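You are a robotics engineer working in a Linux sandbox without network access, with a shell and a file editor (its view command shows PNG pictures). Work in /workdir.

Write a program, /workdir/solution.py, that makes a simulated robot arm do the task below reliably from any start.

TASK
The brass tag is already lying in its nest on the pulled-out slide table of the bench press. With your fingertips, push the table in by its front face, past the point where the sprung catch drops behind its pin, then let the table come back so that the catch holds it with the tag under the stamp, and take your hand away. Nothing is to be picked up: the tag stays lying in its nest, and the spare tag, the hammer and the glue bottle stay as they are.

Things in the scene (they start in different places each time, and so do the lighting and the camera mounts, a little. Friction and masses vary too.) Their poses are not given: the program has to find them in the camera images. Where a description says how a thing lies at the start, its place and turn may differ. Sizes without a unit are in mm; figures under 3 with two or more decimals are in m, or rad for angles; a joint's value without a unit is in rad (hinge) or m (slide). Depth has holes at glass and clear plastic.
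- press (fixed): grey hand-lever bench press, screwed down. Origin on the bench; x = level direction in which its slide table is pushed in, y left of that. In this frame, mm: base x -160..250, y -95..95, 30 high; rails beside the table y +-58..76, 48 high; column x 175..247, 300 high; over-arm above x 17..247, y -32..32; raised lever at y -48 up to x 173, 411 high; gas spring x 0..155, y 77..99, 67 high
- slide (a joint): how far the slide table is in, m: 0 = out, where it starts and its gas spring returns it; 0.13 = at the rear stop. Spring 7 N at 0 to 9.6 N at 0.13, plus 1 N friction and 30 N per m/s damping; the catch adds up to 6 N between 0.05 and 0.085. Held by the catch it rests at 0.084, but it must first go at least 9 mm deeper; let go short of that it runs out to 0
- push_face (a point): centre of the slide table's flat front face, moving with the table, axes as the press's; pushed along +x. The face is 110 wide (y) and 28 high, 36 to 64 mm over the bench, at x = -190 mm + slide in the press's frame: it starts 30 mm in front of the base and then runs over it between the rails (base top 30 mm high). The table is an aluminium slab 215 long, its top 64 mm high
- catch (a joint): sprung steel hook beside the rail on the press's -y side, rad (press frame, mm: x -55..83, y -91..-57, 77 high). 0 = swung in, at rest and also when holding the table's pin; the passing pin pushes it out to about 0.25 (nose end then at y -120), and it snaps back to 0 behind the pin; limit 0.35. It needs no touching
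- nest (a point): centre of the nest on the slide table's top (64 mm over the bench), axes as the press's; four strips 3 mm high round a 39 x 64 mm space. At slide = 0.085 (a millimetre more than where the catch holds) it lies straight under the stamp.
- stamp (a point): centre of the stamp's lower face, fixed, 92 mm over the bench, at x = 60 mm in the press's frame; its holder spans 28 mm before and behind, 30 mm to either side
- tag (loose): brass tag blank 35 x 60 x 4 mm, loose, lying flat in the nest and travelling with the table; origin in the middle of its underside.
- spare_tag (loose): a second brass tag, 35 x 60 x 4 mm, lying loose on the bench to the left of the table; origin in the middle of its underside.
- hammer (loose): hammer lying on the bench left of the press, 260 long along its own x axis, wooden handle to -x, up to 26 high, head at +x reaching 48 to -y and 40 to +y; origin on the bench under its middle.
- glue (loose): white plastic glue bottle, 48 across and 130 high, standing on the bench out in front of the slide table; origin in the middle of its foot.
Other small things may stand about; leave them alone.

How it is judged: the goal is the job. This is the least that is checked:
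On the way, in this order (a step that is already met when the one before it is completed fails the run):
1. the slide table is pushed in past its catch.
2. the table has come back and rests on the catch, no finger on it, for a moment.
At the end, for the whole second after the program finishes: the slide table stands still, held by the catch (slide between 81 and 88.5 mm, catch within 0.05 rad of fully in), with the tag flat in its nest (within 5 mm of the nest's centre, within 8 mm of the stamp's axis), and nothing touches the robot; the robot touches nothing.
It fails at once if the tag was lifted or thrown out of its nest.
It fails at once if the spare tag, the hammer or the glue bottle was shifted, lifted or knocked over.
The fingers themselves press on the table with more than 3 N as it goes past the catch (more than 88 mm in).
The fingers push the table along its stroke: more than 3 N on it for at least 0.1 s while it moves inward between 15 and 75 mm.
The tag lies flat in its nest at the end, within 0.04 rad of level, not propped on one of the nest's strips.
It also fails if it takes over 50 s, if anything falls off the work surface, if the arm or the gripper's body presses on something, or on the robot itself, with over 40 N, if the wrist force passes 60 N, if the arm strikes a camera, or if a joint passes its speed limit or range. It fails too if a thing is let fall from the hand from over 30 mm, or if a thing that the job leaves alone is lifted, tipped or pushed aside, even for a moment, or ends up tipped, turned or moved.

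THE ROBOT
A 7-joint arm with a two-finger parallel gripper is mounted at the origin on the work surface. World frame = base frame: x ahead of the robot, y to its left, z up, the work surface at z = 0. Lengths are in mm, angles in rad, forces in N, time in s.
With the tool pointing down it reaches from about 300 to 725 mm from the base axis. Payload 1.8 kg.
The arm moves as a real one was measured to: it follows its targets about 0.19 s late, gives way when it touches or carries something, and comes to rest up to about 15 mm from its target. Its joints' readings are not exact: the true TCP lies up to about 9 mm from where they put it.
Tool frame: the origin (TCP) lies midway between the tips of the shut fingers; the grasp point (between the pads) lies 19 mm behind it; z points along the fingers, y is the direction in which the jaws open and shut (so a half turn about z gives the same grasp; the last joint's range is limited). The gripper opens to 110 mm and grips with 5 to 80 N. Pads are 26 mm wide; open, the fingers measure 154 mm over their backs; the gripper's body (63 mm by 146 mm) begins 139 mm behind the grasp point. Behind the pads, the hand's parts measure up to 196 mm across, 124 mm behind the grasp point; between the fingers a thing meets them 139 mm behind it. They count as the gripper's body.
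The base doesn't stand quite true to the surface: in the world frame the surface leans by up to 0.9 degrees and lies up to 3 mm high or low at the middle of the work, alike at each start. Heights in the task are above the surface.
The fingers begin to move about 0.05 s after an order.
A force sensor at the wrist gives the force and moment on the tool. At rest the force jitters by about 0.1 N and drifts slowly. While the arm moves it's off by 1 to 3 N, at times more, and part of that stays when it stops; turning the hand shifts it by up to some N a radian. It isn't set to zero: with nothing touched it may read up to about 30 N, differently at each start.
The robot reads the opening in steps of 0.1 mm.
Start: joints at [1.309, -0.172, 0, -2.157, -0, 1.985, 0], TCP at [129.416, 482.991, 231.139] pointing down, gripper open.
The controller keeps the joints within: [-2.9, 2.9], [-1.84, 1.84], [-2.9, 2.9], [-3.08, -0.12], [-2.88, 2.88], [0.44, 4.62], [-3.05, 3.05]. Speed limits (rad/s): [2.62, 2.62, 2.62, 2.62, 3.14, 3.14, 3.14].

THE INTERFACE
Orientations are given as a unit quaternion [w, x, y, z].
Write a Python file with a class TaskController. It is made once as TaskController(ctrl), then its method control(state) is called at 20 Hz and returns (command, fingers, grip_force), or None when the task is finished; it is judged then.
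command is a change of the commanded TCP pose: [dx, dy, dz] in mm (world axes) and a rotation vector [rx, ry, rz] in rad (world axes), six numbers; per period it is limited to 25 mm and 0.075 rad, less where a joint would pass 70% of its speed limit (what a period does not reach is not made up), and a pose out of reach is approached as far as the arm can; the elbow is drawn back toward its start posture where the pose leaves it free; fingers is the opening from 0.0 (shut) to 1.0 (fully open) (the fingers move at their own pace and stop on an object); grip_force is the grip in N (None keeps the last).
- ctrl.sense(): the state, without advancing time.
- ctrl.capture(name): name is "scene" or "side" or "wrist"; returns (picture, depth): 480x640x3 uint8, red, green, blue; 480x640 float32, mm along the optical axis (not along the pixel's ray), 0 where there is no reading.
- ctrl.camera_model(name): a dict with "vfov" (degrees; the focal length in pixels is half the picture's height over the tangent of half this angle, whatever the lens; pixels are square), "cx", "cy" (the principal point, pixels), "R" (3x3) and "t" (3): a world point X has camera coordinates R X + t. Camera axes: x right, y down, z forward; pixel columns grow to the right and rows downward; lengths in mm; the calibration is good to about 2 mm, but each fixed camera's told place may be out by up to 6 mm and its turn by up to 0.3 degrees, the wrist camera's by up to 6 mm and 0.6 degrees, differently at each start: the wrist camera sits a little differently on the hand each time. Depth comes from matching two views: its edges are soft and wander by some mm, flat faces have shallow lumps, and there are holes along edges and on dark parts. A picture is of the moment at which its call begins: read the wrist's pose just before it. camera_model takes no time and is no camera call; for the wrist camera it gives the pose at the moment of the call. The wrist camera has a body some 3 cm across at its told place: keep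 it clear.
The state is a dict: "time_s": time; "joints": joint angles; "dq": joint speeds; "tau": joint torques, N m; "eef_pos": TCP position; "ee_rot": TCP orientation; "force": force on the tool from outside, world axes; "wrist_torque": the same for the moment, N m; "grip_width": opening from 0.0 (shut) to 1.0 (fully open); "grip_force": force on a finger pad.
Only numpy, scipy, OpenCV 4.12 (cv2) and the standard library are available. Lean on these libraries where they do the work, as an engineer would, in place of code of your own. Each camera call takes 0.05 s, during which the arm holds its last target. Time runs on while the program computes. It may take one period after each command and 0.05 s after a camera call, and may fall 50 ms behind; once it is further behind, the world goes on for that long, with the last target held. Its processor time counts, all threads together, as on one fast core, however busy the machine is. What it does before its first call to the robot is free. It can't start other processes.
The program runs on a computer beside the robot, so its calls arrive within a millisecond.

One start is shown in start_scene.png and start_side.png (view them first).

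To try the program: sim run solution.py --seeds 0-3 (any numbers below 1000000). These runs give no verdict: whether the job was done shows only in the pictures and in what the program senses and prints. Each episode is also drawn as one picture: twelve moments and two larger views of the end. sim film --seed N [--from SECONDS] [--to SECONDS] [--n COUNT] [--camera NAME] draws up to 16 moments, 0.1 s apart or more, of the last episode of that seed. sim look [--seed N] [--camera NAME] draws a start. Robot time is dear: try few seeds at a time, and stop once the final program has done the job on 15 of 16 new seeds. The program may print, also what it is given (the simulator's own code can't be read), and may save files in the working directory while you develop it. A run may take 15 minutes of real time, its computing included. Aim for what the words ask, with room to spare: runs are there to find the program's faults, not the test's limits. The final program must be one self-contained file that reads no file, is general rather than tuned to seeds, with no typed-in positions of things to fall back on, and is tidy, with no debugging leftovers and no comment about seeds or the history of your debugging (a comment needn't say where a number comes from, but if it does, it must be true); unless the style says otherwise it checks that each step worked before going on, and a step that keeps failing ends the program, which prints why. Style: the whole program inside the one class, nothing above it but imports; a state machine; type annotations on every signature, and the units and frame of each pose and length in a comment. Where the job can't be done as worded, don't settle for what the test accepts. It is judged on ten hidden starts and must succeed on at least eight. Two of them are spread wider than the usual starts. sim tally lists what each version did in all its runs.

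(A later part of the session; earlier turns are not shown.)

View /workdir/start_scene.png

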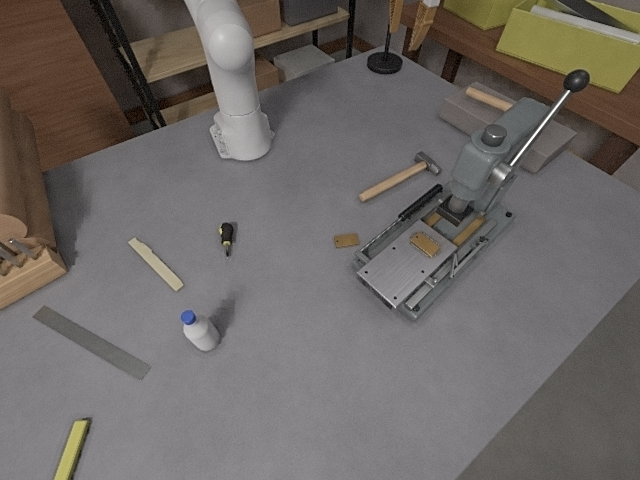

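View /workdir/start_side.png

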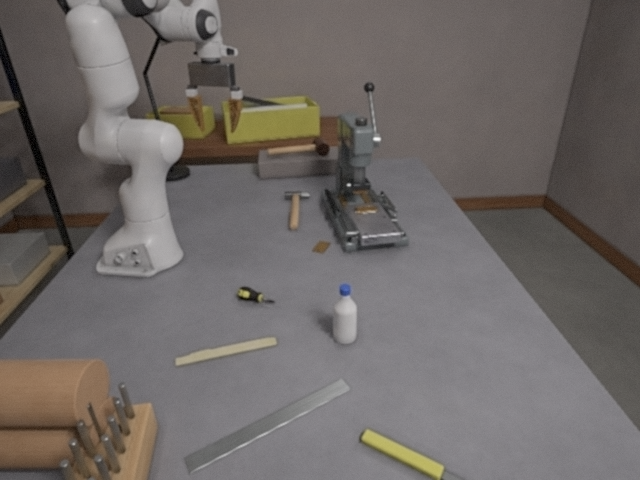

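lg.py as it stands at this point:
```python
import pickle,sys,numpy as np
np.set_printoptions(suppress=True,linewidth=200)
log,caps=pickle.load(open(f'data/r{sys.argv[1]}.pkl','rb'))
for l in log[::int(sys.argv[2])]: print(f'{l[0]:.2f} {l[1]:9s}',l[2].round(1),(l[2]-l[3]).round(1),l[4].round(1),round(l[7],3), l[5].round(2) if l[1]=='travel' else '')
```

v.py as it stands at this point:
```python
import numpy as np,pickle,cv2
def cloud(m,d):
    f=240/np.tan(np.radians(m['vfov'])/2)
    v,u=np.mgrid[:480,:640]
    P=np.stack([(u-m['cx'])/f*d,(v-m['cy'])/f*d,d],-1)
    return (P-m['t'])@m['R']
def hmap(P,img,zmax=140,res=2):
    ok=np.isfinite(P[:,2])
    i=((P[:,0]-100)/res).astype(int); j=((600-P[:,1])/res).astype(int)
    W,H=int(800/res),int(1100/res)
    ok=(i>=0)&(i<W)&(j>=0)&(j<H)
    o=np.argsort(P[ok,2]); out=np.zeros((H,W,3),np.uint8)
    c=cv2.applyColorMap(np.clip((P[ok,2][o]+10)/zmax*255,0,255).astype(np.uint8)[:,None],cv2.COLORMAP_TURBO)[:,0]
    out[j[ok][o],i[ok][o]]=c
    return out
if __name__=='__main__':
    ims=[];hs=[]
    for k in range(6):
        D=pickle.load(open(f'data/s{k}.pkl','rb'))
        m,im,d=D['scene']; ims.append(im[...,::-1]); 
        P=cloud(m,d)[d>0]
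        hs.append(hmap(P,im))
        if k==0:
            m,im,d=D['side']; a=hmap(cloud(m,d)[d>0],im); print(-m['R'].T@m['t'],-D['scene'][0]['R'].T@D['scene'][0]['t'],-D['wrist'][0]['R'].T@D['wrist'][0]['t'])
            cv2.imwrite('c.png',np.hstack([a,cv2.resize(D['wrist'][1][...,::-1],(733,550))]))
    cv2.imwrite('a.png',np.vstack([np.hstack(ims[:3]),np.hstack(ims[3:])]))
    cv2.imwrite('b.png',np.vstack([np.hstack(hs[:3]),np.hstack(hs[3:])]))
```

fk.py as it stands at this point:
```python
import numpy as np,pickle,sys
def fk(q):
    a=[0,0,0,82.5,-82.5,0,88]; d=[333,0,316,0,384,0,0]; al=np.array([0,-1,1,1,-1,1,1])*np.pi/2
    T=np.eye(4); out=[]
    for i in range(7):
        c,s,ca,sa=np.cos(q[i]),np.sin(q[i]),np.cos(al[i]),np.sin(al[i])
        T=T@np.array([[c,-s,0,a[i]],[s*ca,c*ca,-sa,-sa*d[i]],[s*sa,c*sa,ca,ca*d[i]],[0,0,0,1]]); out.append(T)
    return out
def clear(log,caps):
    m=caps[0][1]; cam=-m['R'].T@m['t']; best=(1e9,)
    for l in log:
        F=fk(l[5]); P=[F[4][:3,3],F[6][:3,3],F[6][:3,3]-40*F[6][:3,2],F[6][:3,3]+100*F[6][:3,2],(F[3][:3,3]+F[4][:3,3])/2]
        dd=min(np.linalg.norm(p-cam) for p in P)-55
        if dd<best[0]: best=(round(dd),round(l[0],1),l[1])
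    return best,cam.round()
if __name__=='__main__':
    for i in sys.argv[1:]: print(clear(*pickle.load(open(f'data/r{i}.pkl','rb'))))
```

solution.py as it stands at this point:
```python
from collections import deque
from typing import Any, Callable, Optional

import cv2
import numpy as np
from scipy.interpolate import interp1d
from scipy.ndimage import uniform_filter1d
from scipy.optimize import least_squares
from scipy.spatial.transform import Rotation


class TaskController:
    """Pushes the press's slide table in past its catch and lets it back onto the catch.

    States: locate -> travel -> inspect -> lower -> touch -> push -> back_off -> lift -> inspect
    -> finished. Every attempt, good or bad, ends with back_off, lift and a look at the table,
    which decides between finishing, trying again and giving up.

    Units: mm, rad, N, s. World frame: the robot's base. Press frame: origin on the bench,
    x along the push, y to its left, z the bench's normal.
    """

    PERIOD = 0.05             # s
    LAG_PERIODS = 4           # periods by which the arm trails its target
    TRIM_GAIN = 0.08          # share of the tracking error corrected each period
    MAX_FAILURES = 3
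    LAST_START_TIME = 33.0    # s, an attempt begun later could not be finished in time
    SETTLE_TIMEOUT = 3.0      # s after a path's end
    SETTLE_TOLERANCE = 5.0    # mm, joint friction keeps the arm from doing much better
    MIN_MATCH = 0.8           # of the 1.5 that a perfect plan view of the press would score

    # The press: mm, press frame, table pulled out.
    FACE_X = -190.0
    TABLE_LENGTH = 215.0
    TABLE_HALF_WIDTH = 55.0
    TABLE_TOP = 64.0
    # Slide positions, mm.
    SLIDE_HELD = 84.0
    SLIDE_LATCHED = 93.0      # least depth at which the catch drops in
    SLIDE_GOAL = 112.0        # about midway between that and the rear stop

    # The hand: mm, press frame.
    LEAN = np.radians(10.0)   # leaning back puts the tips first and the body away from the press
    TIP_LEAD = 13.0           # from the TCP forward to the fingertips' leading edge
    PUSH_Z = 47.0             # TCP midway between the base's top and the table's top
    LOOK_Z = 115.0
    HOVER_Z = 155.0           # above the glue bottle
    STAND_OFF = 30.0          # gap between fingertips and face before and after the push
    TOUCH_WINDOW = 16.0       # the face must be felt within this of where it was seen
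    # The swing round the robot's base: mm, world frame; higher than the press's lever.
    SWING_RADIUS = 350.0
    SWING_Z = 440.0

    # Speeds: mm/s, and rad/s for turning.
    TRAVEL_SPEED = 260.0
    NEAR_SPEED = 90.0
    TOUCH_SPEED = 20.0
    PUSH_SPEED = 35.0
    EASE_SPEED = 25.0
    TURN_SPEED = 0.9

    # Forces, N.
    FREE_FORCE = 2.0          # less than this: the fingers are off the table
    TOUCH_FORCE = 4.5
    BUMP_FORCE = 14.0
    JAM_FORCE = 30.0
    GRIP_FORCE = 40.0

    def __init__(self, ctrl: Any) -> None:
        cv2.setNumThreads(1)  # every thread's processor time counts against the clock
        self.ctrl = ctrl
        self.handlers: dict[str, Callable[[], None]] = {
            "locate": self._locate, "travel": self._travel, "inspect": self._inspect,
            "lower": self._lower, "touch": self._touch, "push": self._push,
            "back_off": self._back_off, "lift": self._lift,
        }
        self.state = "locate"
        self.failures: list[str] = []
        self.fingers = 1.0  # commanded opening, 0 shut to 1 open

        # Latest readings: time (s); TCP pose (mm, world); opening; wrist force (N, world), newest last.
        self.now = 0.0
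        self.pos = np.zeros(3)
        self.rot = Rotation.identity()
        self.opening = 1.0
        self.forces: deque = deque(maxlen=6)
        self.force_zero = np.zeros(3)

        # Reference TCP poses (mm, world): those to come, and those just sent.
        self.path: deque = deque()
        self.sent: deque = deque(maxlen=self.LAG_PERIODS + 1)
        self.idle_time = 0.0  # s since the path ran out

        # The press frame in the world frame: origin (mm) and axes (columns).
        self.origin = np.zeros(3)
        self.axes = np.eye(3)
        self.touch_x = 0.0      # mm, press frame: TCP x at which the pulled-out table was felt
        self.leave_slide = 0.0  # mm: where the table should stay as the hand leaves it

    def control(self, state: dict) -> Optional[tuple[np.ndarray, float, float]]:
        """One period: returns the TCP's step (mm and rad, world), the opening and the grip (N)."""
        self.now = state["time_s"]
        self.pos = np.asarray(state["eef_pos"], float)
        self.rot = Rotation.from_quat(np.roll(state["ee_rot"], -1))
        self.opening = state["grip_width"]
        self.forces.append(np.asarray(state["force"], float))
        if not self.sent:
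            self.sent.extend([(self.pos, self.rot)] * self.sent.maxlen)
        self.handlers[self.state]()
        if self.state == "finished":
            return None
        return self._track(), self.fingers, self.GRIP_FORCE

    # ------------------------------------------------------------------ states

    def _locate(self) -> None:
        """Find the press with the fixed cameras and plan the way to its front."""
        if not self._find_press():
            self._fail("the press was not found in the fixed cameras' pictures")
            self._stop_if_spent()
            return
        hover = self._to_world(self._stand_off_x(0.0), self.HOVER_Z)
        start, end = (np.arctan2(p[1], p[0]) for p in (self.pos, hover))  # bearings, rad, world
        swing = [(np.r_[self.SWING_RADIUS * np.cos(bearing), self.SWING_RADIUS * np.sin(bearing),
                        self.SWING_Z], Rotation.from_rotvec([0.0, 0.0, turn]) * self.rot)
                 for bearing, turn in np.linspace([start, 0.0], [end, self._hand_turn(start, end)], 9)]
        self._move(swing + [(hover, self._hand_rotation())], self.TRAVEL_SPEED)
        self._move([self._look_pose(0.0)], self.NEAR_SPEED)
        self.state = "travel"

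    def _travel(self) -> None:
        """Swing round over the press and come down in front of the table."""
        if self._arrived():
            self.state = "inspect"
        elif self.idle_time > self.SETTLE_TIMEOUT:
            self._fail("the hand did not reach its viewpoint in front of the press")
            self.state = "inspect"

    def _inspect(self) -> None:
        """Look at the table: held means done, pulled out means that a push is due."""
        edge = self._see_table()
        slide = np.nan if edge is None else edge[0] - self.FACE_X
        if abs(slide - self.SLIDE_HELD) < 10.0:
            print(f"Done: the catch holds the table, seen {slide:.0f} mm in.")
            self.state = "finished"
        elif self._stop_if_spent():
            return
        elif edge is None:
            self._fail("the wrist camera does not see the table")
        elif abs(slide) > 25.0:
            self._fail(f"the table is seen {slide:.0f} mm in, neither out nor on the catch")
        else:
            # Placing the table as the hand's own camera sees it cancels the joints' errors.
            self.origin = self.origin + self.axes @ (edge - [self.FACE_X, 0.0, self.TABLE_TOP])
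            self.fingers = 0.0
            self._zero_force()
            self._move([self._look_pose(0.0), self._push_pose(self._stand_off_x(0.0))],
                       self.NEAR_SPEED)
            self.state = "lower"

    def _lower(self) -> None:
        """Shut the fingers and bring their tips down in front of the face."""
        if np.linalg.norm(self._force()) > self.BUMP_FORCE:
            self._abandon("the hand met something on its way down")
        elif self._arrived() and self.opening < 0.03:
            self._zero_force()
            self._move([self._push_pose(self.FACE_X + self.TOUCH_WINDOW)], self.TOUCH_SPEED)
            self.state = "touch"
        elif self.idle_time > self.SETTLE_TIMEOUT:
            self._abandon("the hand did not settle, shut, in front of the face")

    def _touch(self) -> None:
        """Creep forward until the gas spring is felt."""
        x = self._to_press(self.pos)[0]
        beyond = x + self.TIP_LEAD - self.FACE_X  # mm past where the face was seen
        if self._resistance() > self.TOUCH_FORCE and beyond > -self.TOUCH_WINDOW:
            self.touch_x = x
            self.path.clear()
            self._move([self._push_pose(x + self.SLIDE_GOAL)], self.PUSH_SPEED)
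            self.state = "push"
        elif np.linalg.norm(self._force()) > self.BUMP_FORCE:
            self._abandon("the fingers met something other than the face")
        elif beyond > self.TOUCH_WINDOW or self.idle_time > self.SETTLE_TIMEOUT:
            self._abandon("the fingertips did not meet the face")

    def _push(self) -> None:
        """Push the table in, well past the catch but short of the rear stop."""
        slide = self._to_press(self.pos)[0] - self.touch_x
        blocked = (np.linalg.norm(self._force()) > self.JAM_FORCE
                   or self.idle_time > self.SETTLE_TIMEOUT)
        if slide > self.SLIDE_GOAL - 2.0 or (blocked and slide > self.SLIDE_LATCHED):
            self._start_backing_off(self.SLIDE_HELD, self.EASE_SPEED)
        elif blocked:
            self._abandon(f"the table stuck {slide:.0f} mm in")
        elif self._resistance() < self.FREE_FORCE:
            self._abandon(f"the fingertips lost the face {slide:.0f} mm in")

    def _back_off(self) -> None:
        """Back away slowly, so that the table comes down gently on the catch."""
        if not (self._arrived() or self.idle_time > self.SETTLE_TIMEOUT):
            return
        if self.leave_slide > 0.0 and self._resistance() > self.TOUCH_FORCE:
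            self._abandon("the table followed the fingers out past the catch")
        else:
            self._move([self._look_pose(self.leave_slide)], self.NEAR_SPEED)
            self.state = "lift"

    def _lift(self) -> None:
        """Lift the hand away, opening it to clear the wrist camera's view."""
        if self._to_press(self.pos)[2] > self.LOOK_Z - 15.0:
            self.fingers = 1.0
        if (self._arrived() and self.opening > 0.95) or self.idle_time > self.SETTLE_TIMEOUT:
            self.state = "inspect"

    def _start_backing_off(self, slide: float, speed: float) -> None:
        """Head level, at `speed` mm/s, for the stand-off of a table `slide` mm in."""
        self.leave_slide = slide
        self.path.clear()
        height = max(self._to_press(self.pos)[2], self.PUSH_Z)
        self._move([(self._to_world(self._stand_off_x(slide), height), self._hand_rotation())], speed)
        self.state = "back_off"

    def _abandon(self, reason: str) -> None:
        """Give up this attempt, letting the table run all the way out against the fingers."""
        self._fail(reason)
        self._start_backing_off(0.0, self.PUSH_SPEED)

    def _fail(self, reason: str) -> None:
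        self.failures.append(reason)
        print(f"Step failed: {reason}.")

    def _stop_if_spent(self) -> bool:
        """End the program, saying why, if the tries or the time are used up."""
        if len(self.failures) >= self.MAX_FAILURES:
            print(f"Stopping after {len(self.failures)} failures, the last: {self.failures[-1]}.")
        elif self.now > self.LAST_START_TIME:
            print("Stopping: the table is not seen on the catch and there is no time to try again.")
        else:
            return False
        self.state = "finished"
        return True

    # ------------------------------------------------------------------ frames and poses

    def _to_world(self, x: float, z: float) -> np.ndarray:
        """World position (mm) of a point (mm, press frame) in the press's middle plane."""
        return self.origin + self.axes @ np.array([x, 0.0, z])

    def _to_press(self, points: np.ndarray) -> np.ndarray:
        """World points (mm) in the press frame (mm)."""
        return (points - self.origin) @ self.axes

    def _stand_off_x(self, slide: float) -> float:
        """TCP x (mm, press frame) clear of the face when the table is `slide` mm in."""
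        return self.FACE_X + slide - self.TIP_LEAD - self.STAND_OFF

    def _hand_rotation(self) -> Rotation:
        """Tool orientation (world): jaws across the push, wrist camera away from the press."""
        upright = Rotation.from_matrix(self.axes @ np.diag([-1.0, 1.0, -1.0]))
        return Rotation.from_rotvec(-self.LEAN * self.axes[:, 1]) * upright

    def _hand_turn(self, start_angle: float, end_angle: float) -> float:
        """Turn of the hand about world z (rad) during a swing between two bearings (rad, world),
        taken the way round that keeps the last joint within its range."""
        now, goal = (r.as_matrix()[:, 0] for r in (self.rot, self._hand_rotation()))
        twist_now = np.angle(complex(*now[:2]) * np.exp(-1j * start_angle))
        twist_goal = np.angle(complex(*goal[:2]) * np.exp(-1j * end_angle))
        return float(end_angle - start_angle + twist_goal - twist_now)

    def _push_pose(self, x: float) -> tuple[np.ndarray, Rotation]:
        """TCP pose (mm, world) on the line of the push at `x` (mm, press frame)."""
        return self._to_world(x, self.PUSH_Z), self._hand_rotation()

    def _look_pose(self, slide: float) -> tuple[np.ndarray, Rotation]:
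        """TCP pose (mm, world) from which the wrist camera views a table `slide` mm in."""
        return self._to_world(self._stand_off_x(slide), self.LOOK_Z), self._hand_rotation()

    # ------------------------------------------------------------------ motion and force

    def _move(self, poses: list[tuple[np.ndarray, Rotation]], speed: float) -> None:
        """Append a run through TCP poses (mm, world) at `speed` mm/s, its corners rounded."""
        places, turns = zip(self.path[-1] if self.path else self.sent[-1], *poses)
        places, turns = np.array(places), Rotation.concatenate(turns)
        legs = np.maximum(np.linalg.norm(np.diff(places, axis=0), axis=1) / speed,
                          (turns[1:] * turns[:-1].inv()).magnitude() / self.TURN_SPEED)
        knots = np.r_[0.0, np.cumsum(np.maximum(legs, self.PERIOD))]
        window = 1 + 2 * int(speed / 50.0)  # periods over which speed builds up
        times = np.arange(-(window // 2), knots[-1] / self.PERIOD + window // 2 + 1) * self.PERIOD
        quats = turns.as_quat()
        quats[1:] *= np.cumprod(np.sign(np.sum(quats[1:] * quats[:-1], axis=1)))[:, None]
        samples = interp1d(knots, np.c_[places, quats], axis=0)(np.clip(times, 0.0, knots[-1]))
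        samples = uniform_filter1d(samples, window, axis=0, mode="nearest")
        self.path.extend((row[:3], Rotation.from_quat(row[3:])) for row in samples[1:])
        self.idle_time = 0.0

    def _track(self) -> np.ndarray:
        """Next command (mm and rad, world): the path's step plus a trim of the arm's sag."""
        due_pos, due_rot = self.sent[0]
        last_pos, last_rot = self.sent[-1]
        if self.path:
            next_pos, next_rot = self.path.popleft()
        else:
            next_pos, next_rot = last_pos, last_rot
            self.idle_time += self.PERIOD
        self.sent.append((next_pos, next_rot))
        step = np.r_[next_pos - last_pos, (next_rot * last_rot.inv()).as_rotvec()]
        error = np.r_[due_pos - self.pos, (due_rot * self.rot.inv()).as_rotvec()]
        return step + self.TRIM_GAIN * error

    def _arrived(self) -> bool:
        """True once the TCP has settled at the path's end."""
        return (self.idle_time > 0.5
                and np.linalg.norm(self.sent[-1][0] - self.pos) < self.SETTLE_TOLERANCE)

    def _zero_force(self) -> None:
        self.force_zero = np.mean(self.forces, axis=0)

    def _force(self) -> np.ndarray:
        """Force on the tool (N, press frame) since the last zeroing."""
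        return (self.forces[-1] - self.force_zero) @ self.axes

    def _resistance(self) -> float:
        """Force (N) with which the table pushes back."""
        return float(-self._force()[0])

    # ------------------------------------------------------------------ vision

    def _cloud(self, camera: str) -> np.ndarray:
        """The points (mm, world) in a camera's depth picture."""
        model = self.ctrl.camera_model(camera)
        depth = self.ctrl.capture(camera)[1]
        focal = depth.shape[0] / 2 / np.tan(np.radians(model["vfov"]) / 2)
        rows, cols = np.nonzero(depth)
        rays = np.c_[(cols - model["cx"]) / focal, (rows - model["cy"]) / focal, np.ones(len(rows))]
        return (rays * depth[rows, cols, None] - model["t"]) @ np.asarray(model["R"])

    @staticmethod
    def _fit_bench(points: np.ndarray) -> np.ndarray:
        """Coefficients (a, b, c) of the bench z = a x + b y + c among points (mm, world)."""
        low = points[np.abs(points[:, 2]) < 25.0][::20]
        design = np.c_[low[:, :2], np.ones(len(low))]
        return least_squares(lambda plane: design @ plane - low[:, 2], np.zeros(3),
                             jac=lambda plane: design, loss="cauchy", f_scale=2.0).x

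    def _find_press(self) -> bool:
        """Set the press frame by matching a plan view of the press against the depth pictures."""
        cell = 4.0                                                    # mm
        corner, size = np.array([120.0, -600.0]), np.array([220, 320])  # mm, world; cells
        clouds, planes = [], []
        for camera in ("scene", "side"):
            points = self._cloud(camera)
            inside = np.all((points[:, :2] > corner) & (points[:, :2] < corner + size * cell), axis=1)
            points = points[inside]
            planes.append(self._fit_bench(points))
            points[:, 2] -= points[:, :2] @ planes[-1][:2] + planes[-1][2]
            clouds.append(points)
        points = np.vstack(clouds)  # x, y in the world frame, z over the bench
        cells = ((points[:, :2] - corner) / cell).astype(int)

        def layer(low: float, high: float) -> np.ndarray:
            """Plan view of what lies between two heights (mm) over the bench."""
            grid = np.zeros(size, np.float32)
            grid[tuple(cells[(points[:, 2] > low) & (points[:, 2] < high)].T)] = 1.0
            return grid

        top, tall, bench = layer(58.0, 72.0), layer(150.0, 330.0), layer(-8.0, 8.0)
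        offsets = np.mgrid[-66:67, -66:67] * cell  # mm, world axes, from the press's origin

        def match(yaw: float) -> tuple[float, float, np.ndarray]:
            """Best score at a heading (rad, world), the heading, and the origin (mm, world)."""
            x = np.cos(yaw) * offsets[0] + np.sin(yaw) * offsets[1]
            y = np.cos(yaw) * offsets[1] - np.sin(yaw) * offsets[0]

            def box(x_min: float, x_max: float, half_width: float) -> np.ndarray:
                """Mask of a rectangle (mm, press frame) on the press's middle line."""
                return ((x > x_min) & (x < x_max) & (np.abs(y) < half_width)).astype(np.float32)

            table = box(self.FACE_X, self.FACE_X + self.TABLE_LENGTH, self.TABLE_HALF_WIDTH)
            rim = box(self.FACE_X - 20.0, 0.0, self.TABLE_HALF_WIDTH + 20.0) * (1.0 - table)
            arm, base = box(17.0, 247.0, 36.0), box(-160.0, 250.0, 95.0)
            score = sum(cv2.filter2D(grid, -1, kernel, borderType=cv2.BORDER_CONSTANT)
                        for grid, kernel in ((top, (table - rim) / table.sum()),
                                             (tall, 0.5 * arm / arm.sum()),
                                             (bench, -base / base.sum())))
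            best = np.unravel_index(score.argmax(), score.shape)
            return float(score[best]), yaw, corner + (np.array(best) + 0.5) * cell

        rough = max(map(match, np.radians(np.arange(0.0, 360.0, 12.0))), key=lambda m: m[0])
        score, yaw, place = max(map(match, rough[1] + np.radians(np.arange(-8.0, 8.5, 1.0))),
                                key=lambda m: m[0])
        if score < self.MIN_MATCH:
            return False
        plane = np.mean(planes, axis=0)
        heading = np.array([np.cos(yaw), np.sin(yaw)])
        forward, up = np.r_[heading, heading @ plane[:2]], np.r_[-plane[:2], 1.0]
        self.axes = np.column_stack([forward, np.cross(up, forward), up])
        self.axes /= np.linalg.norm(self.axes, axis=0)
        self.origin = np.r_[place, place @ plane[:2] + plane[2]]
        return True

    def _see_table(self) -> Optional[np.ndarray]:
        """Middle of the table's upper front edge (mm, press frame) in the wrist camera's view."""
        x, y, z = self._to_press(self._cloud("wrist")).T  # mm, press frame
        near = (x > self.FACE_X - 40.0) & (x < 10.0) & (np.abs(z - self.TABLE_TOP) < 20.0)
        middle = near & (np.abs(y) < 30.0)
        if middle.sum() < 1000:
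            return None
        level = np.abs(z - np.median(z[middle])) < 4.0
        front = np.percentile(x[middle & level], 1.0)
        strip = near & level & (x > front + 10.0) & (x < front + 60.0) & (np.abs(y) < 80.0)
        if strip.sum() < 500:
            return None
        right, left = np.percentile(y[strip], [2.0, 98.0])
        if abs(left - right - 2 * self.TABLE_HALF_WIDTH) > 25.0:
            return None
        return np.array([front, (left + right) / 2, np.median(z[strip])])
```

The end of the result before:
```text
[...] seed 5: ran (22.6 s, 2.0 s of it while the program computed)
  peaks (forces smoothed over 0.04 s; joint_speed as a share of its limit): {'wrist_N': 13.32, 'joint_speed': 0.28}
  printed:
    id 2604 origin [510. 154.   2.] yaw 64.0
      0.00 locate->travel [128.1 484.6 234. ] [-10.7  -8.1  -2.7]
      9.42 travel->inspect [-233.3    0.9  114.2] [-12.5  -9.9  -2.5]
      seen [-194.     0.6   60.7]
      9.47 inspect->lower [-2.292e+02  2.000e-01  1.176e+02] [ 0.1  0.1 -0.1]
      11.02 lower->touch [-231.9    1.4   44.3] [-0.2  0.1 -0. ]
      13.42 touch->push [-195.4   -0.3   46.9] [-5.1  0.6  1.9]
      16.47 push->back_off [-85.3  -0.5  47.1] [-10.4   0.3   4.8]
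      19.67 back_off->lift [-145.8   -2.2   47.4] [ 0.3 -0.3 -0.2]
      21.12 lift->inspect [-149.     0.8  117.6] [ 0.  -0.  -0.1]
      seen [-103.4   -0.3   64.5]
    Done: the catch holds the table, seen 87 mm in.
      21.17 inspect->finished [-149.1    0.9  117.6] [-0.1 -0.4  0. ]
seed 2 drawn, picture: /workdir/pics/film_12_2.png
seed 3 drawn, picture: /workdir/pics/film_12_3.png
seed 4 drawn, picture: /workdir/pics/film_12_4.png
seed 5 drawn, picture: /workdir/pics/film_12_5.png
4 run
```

```bash
cd /workdir; python3 fk.py 430 5259 13044 2604; python3 lg.py 2604 3 | sed -n '58,200p'; sim film --seed 5 --from 12 --to 22 --n 12 --camera scene
```

View /workdir/pics/film_12_4.png

```text
((403, 20.2, 'lift'), array([ 794., -281.,  682.]))
((314, 8.3, 'travel'), array([ 793., -297.,  683.]))
((405, 7.8, 'travel'), array([ 791., -272.,  683.]))
((411, 7.8, 'travel'), array([ 781., -300.,  682.]))
10.62 lower     [-234.3    1.    47.4] [-1.3  1.   0.4] [-0.  -0.  -0.9] 0.004 
10.77 lower     [-233.6    1.8   44. ] [-0.6  1.8 -3. ] [-0.1 -0.1 -0.3] 0.004 
10.92 lower     [-232.3    1.6   44.2] [ 0.7  1.6 -2.8] [-0.2  0.2  0. ] 0.004 
11.07 touch     [-231.9    1.3   44.3] [-0.9  1.3 -2.7] [-0.  0. -0.] 0.004 
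11.22 touch     [-231.7    1.    44.4] [-3.7  1.  -2.6] [-0.3 -0.2 -0.1] 0.004 
11.37 touch     [-229.8    1.    44.7] [-4.8  1.  -2.3] [-0.1 -0.1 -0.4] 0.004 
11.52 touch     [-227.     1.3   45. ] [-5.   1.3 -2. ] [-0.  -0.  -0.1] 0.004 
11.67 touch     [-224.1    1.5   45.3] [-5.1  1.5 -1.7] [ 0.1 -0.1  0.2] 0.004 
11.82 touch     [-221.4    1.3   46. ] [-5.4  1.3 -1. ] [-0.5  0.2 -0. ] 0.004 
11.97 touch     [-218.6    1.    46.8] [-5.6  1.  -0.2] [-0.2  0.   0.2] 0.004 
12.12 touch     [-215.6    0.7   47.6] [-5.6  0.7  0.6] [ 0.1 -0.6  0.1] 0.004 
12.27 touch     [-212.6    0.7   48.3] [-5.6  0.7  1.3] [ 0.2 -0.2  0.2] 0.004 
12.42 touch     [-209.6    0.8   49. ] [-5.6  0.8  2. ] [-0.  -0.3  0.1] 0.004 
12.57 touch     [-206.9    0.9   49.2] [-5.9  0.9  2.2] [-0.2  0.  -0. ] 0.004 
12.72 touch     [-204.2    0.7   49. ] [-6.2  0.7  2. ] [-0.  -0.   0.1] 0.004 
12.87 touch     [-201.6    0.4   48.4] [-6.6  0.4  1.4] [ 0.1 -0.1 -0. ] 0.004 
13.02 touch     [-198.9    0.1   47.9] [-6.9  0.1  0.9] [-0.4 -0.1 -0.1] 0.004 
13.17 touch     [-196.2   -0.2   47.5] [-7.2 -0.2  0.5] [-0.3  0.2 -0.2] 0.004 
13.32 touch     [-195.5   -0.3   47. ] [-9.5 -0.3  0. ] [-3.9  0.4  1.4] 0.004 
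13.47 push      [-195.3   -0.3   46.9] [-13.8  -0.3  -0.1] [-6.2  0.6  2.5] 0.004 
13.62 push      [-194.8   -0.3   46.9] [-18.6  -0.3  -0.1] [-8.6  1.1  2.8] 0.004 
13.77 push      [-192.1   -0.3   47. ] [-21.1  -0.3  -0. ] [-9.2  1.   3. ] 0.004 
13.92 push      [-187.1   -0.3   47. ] [-21.3  -0.3   0. ] [-9.4  1.2  3.5] 0.004 
14.07 push      [-180.3   -0.4   47.1] [-19.8  -0.4   0.1] [-10.    1.2   3.1] 0.004 
14.22 push      [-173.    -0.4   47.1] [-17.7  -0.4   0.1] [-9.7  1.5  3.8] 0.004 
14.37 push      [-165.8   -0.5   47.1] [-15.8  -0.5   0.1] [-10.    1.1   3.6] 0.004 
14.52 push      [-159.1   -0.5   47.2] [-14.4  -0.5   0.2] [-9.6  1.5  4.1] 0.004 
14.67 push      [-152.9   -0.5   47.2] [-13.4  -0.5   0.2] [-10.    1.1   4.1] 0.004 
14.82 push      [-146.9   -0.5   47.2] [-12.6  -0.5   0.2] [-10.4   1.2   4.2] 0.004 
14.97 push      [-141.    -0.5   47.2] [-12.   -0.5   0.2] [-10.3   1.2   4.6] 0.004 
15.12 push      [-135.8   -0.5   47.3] [-12.   -0.5   0.3] [-10.7   1.5   4.4] 0.004 
15.27 push      [-130.6   -0.5   47.3] [-12.1  -0.5   0.3] [-11.1   1.5   4.5] 0.004 
15.42 push      [-125.3   -0.5   47.3] [-12.   -0.5   0.3] [-11.3   1.    4.6] 0.004 
15.57 push      [-120.    -0.5   47.3] [-12.   -0.5   0.3] [-11.7   1.2   4.8] 0.004 
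15.72 push      [-114.8   -0.5   47.3] [-12.1  -0.5   0.3] [-12.1   1.2   5.2] 0.004 
15.87 push      [-109.4   -0.5   47.4] [-11.9  -0.5   0.4] [-11.5   0.8   4.8] 0.004 
16.02 push      [-101.8   -0.5   47.4] [-9.5 -0.5  0.4] [-10.6   0.8   4.6] 0.004 
16.17 push      [-95.1  -0.5  47.4] [-8.1 -0.5  0.4] [-11.2   0.7   4.8] 0.004 
16.32 push      [-89.9  -0.5  47.4] [-6.6 -0.5  0.4] [-11.2   0.6   4.7] 0.004 
16.47 push      [-85.3  -0.5  47.1] [-0.7 -0.5  0.1] [-10.4   0.3   4.8] 0.004 
16.62 back_off  [-82.9  -0.6  46.7] [ 5.5 -0.6 -0.3] [-9.8  0.6  4.4] 0.004 
16.77 back_off  [-82.9  -0.6  46.4] [ 9.3 -0.6 -0.7] [-9.5  0.5  4.4] 0.004 
16.92 back_off  [-82.9  -0.7  46.4] [13.  -0.7 -0.6] [-8.7  1.3  3.9] 0.004 
17.07 back_off  [-83.6  -0.8  46.2] [16.  -0.8 -0.9] [-7.8  1.3  3.4] 0.004 
17.22 back_off  [-86.7  -1.1  45.1] [16.7 -1.1 -1.9] [-7.2  0.8  2.9] 0.004 
17.37 back_off  [-91.2  -1.5  43.7] [16.  -1.5 -3.4] [-7.4  1.1  3.4] 0.004 
17.52 back_off  [-96.1  -2.   42.2] [14.8 -2.  -4.9] [-7.1  0.5  3. ] 0.004 
17.67 back_off  [-101.1   -2.2   41.7] [13.5 -2.2 -5.4] [-7.2  0.9  2.5] 0.004 
17.82 back_off  [-106.6   -2.1   41.8] [11.8 -2.1 -5.3] [-6.9  0.3  1. ] 0.004 
17.97 back_off  [-109.5   -2.1   42.6] [12.6 -2.1 -4.5] [-2.2 -0.1 -1.4] 0.004 
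18.12 back_off  [-109.7   -1.7   43.7] [16.1 -1.7 -3.4] [-1.4 -0.5 -0.9] 0.004 
18.27 back_off  [-110.6   -1.6   45.7] [19.1 -1.6 -1.3] [ 0.1  0.1 -0.4] 0.004 
18.42 back_off  [-113.8   -2.1   47.9] [19.6 -2.1  0.8] [ 0.3 -0.2  0.2] 0.004 
18.57 back_off  [-119.8   -2.2   48.6] [17.4 -2.2  1.5] [ 0.4 -0.4 -0.2] 0.004 
18.72 back_off  [-126.6   -2.2   48.4] [14.3 -2.2  1.3] [-0. -0. -0.] 0.004 
18.87 back_off  [-132.7   -2.2   47.9] [12.  -2.2  0.8] [ 0.   0.  -0.1] 0.004 
19.02 back_off  [-137.6   -2.1   47.6] [10.8 -2.1  0.5] [ 0.3  0.1 -0.2] 0.004 
19.17 back_off  [-141.9   -2.2   47.3] [ 7.1 -2.2  0.2] [-0.3  0.2 -0.1] 0.004 
19.32 back_off  [-144.9   -2.3   47.3] [ 4.1 -2.3  0.2] [-0.3 -0.2 -0.1] 0.004 
19.47 back_off  [-145.6   -2.2   47.4] [ 3.4 -2.2  0.3] [ 0.2 -0.1 -0. ] 0.004 
19.62 back_off  [-145.7   -2.1   47.4] [ 3.3 -2.1  0.3] [ 0.3 -0.  -0. ] 0.004 
19.77 lift      [-146.3   -2.2   47.3] [ 2.7 -2.2 -8.8] [ 0.4 -0.2 -0.2] 0.004 
19.92 lift      [-148.    -0.4   48.5] [  1.   -0.4 -21.1] [ 0.  -0.6 -0.9] 0.004 
20.07 lift      [-149.8    2.2   56.4] [ -0.8   2.2 -26.7] [-0.4  0.4 -0.8] 0.004 
20.22 lift      [-150.2    2.3   70.9] [ -1.2   2.3 -25.7] [-0.2 -0.2 -0.5] 0.004 
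20.37 lift      [-149.7    1.4   87.3] [ -0.7   1.4 -22.8] [-0.1 -0.2 -0.1] 0.004 
20.52 lift      [-149.2    0.8  102.6] [ -0.2   0.8 -12.4] [ 0.6 -0.2 -0. ] 0.004 
20.67 lift      [-148.5    0.2  114.4] [ 0.5  0.2 -0.6] [-0.5 -0.1  0.3] 0.239 
20.82 lift      [-148.5   -0.   118. ] [ 0.5 -0.   3. ] [-0.4 -0.1  0.1] 0.79 
20.97 lift      [-148.8    0.5  117.8] [0.2 0.5 2.8] [-0.1 -0.  -0.1] 0.991 
21.12 lift      [-149.     0.8  117.6] [-0.   0.8  2.6] [ 0.  -0.  -0.1] 1.0 
picture: /workdir/pics/part_0_5.png
```

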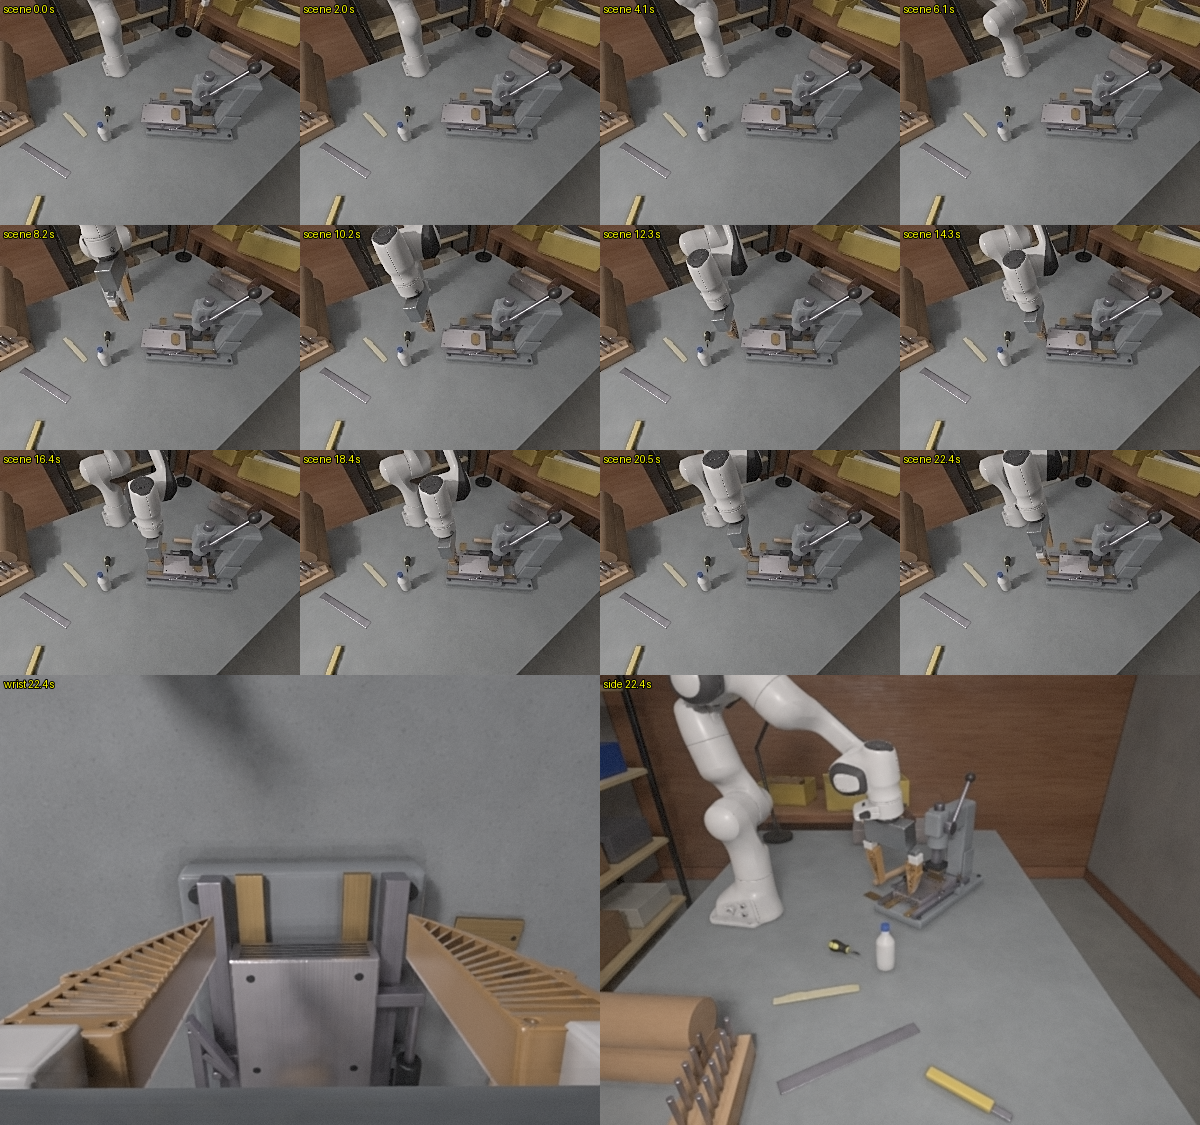

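```bash
cd /workdir; python3 - <<'E'
import pickle,numpy as np
from v import cloud
for i in (5767,1695,430,5259,13044,2604):
    log,caps=pickle.load(open(f'data/r{i}.pkl','rb'))
    for c in (caps[2],caps[-1]):
        x,y,z=((cloud(c[1],c[3])-c[5])@c[6])[c[3]>0].T
        near=(x>-230)&(x<10)&(abs(z-64)<20); mid=near&(abs(y)<30); lev=abs(z-np.median(z[mid]))<4; f=np.percentile(x[mid&lev],1)
        o=[]
        for a,b in((10,60),(8,30)):
            s=near&lev&(x>f+a)&(x<f+b)&(abs(y)<80); r,l=np.percentile(y[s],[2,98]); o+=[s.sum(),round(l-r,1),round((l+r)/2,1),round(np.median(z[s]),1)]
        print(i,mid.sum(),*o)
E
python3 - <<'E'
s=open('/workdir/solution.py').read()
s=s.replace("PUSH_Z = 47.0             # TCP midway between the base's top and the table's top","PUSH_Z = 49.0             # TCP height: over the base's top, below the table's top")
s=s.replace("TOUCH_WINDOW = 16.0","TOUCH_WINDOW = 18.0").replace("(x > front + 10.0) & (x < front + 60.0)","(x > front + 8.0) & (x < front + 30.0)")
open('/workdir/solution.py','w').write(s)
E
cat solution.py dbg_tail.py > dbg.py; cat >> dbg.py <<'E'
    @property
    def SLIDE_GOAL(s): return 112.0 if s.failures else 80.0
E
sim run dbg.py --seeds 1; python3 fk.py 1695
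```

```text
5767 15401 8186 104.6 -4.1 63.7 3804 103.2 -4.1 63.9
5767 10738 8024 105.0 -0.7 64.8 3746 103.2 -0.7 65.0
1695 16384 8830 120.1 6.0 71.2 4013 103.5 -2.3 71.7
1695 10697 8480 129.2 3.0 63.5 3804 104.9 -9.5 63.9
430 15806 9517 124.6 -0.0 66.0 4252 103.3 -10.7 66.4
430 11623 9041 116.4 -3.4 64.2 4131 104.6 -10.1 64.5
5259 15878 9788 116.2 4.9 71.0 4403 103.1 -1.2 71.3
5259 11750 9073 108.9 -5.1 64.4 4093 103.4 -7.4 64.7
13044 12085 8979 106.3 -5.8 59.8 4156 105.1 -6.9 59.9
13044 11696 8924 105.1 -0.9 64.6 4188 104.7 -2.0 64.6
2604 12405 9256 112.6 0.6 60.7 4232 103.8 -4.5 60.9
2604 11788 8965 113.0 -0.3 64.5 4116 104.2 -5.2 64.7
seed 1: ran (34.53 s, 1.93 s of it while the program computed)
  peaks (forces smoothed over 0.04 s; joint_speed as a share of its limit): {'wrist_N': 12.11, 'joint_speed': 0.31}
  printed:
    id 1695 origin [610.  78.  -3.] yaw 105.0
      0.00 locate->travel [514.1 358.5 239.1] [-10.6   1.1  -4.9]
      9.42 travel->inspect [-233.6   -4.2  113.1] [-7.7  3.2 -4.7]
      seen [-191.8   -1.4   72. ]
      9.47 inspect->lower [-231.8   -2.3  105.4] [-0.  -0.  -0.1]
      11.10 lower->touch [-231.3    2.7   47.9] [-0. -0. -0.]
      13.35 touch->push [-203.    -1.3   49.3] [-4.7 -0.8 -0.4]
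      15.80 push->back_off [-124.9   -0.9   48.7] [-10.9  -2.6  -0.9]
    Step failed: the table followed the fingers out past the catch.
      20.40 back_off->lift [-228.7   -2.4   49.9] [ 0.   0.3 -0.3]
      21.80 lift->inspect [-234.3   -1.8  116.3] [0.  0.1 0.2]
      seen [-190.4   -0.9   64. ]
      21.85 inspect->lower [-233.9   -0.8  116.4] [-0.  -0.1 -0. ]
      23.48 lower->touch [-233.7    1.6   48.2] [-0.1  0.  -0.1]
      25.68 touch->push [-2.026e+02  1.000e-01  4.900e+01] [-4.9  0.3 -0.5]
      28.63 push->back_off [-91.3   0.5  48.3] [-10.9   0.5  -0.6]
      31.73 back_off->lift [-144.5   -2.    49.5] [-0.   0.4  0.1]
      33.13 lift->inspect [-150.2   -1.7  116.6] [-0.4  0.1 -0.2]
      seen [-1.048e+02 -1.000e-01  6.370e+01]
    Done: the catch holds the table, seen 85 mm in.
      33.18 inspect->finished [-150.2   -1.6  116.6] [-0.3 -0.  -0.1]
seed 1 drawn, picture: /workdir/pics/film_13_1.png
1 run
((128, 8.1, 'travel'), array([ 777., -309.,  658.]))
```

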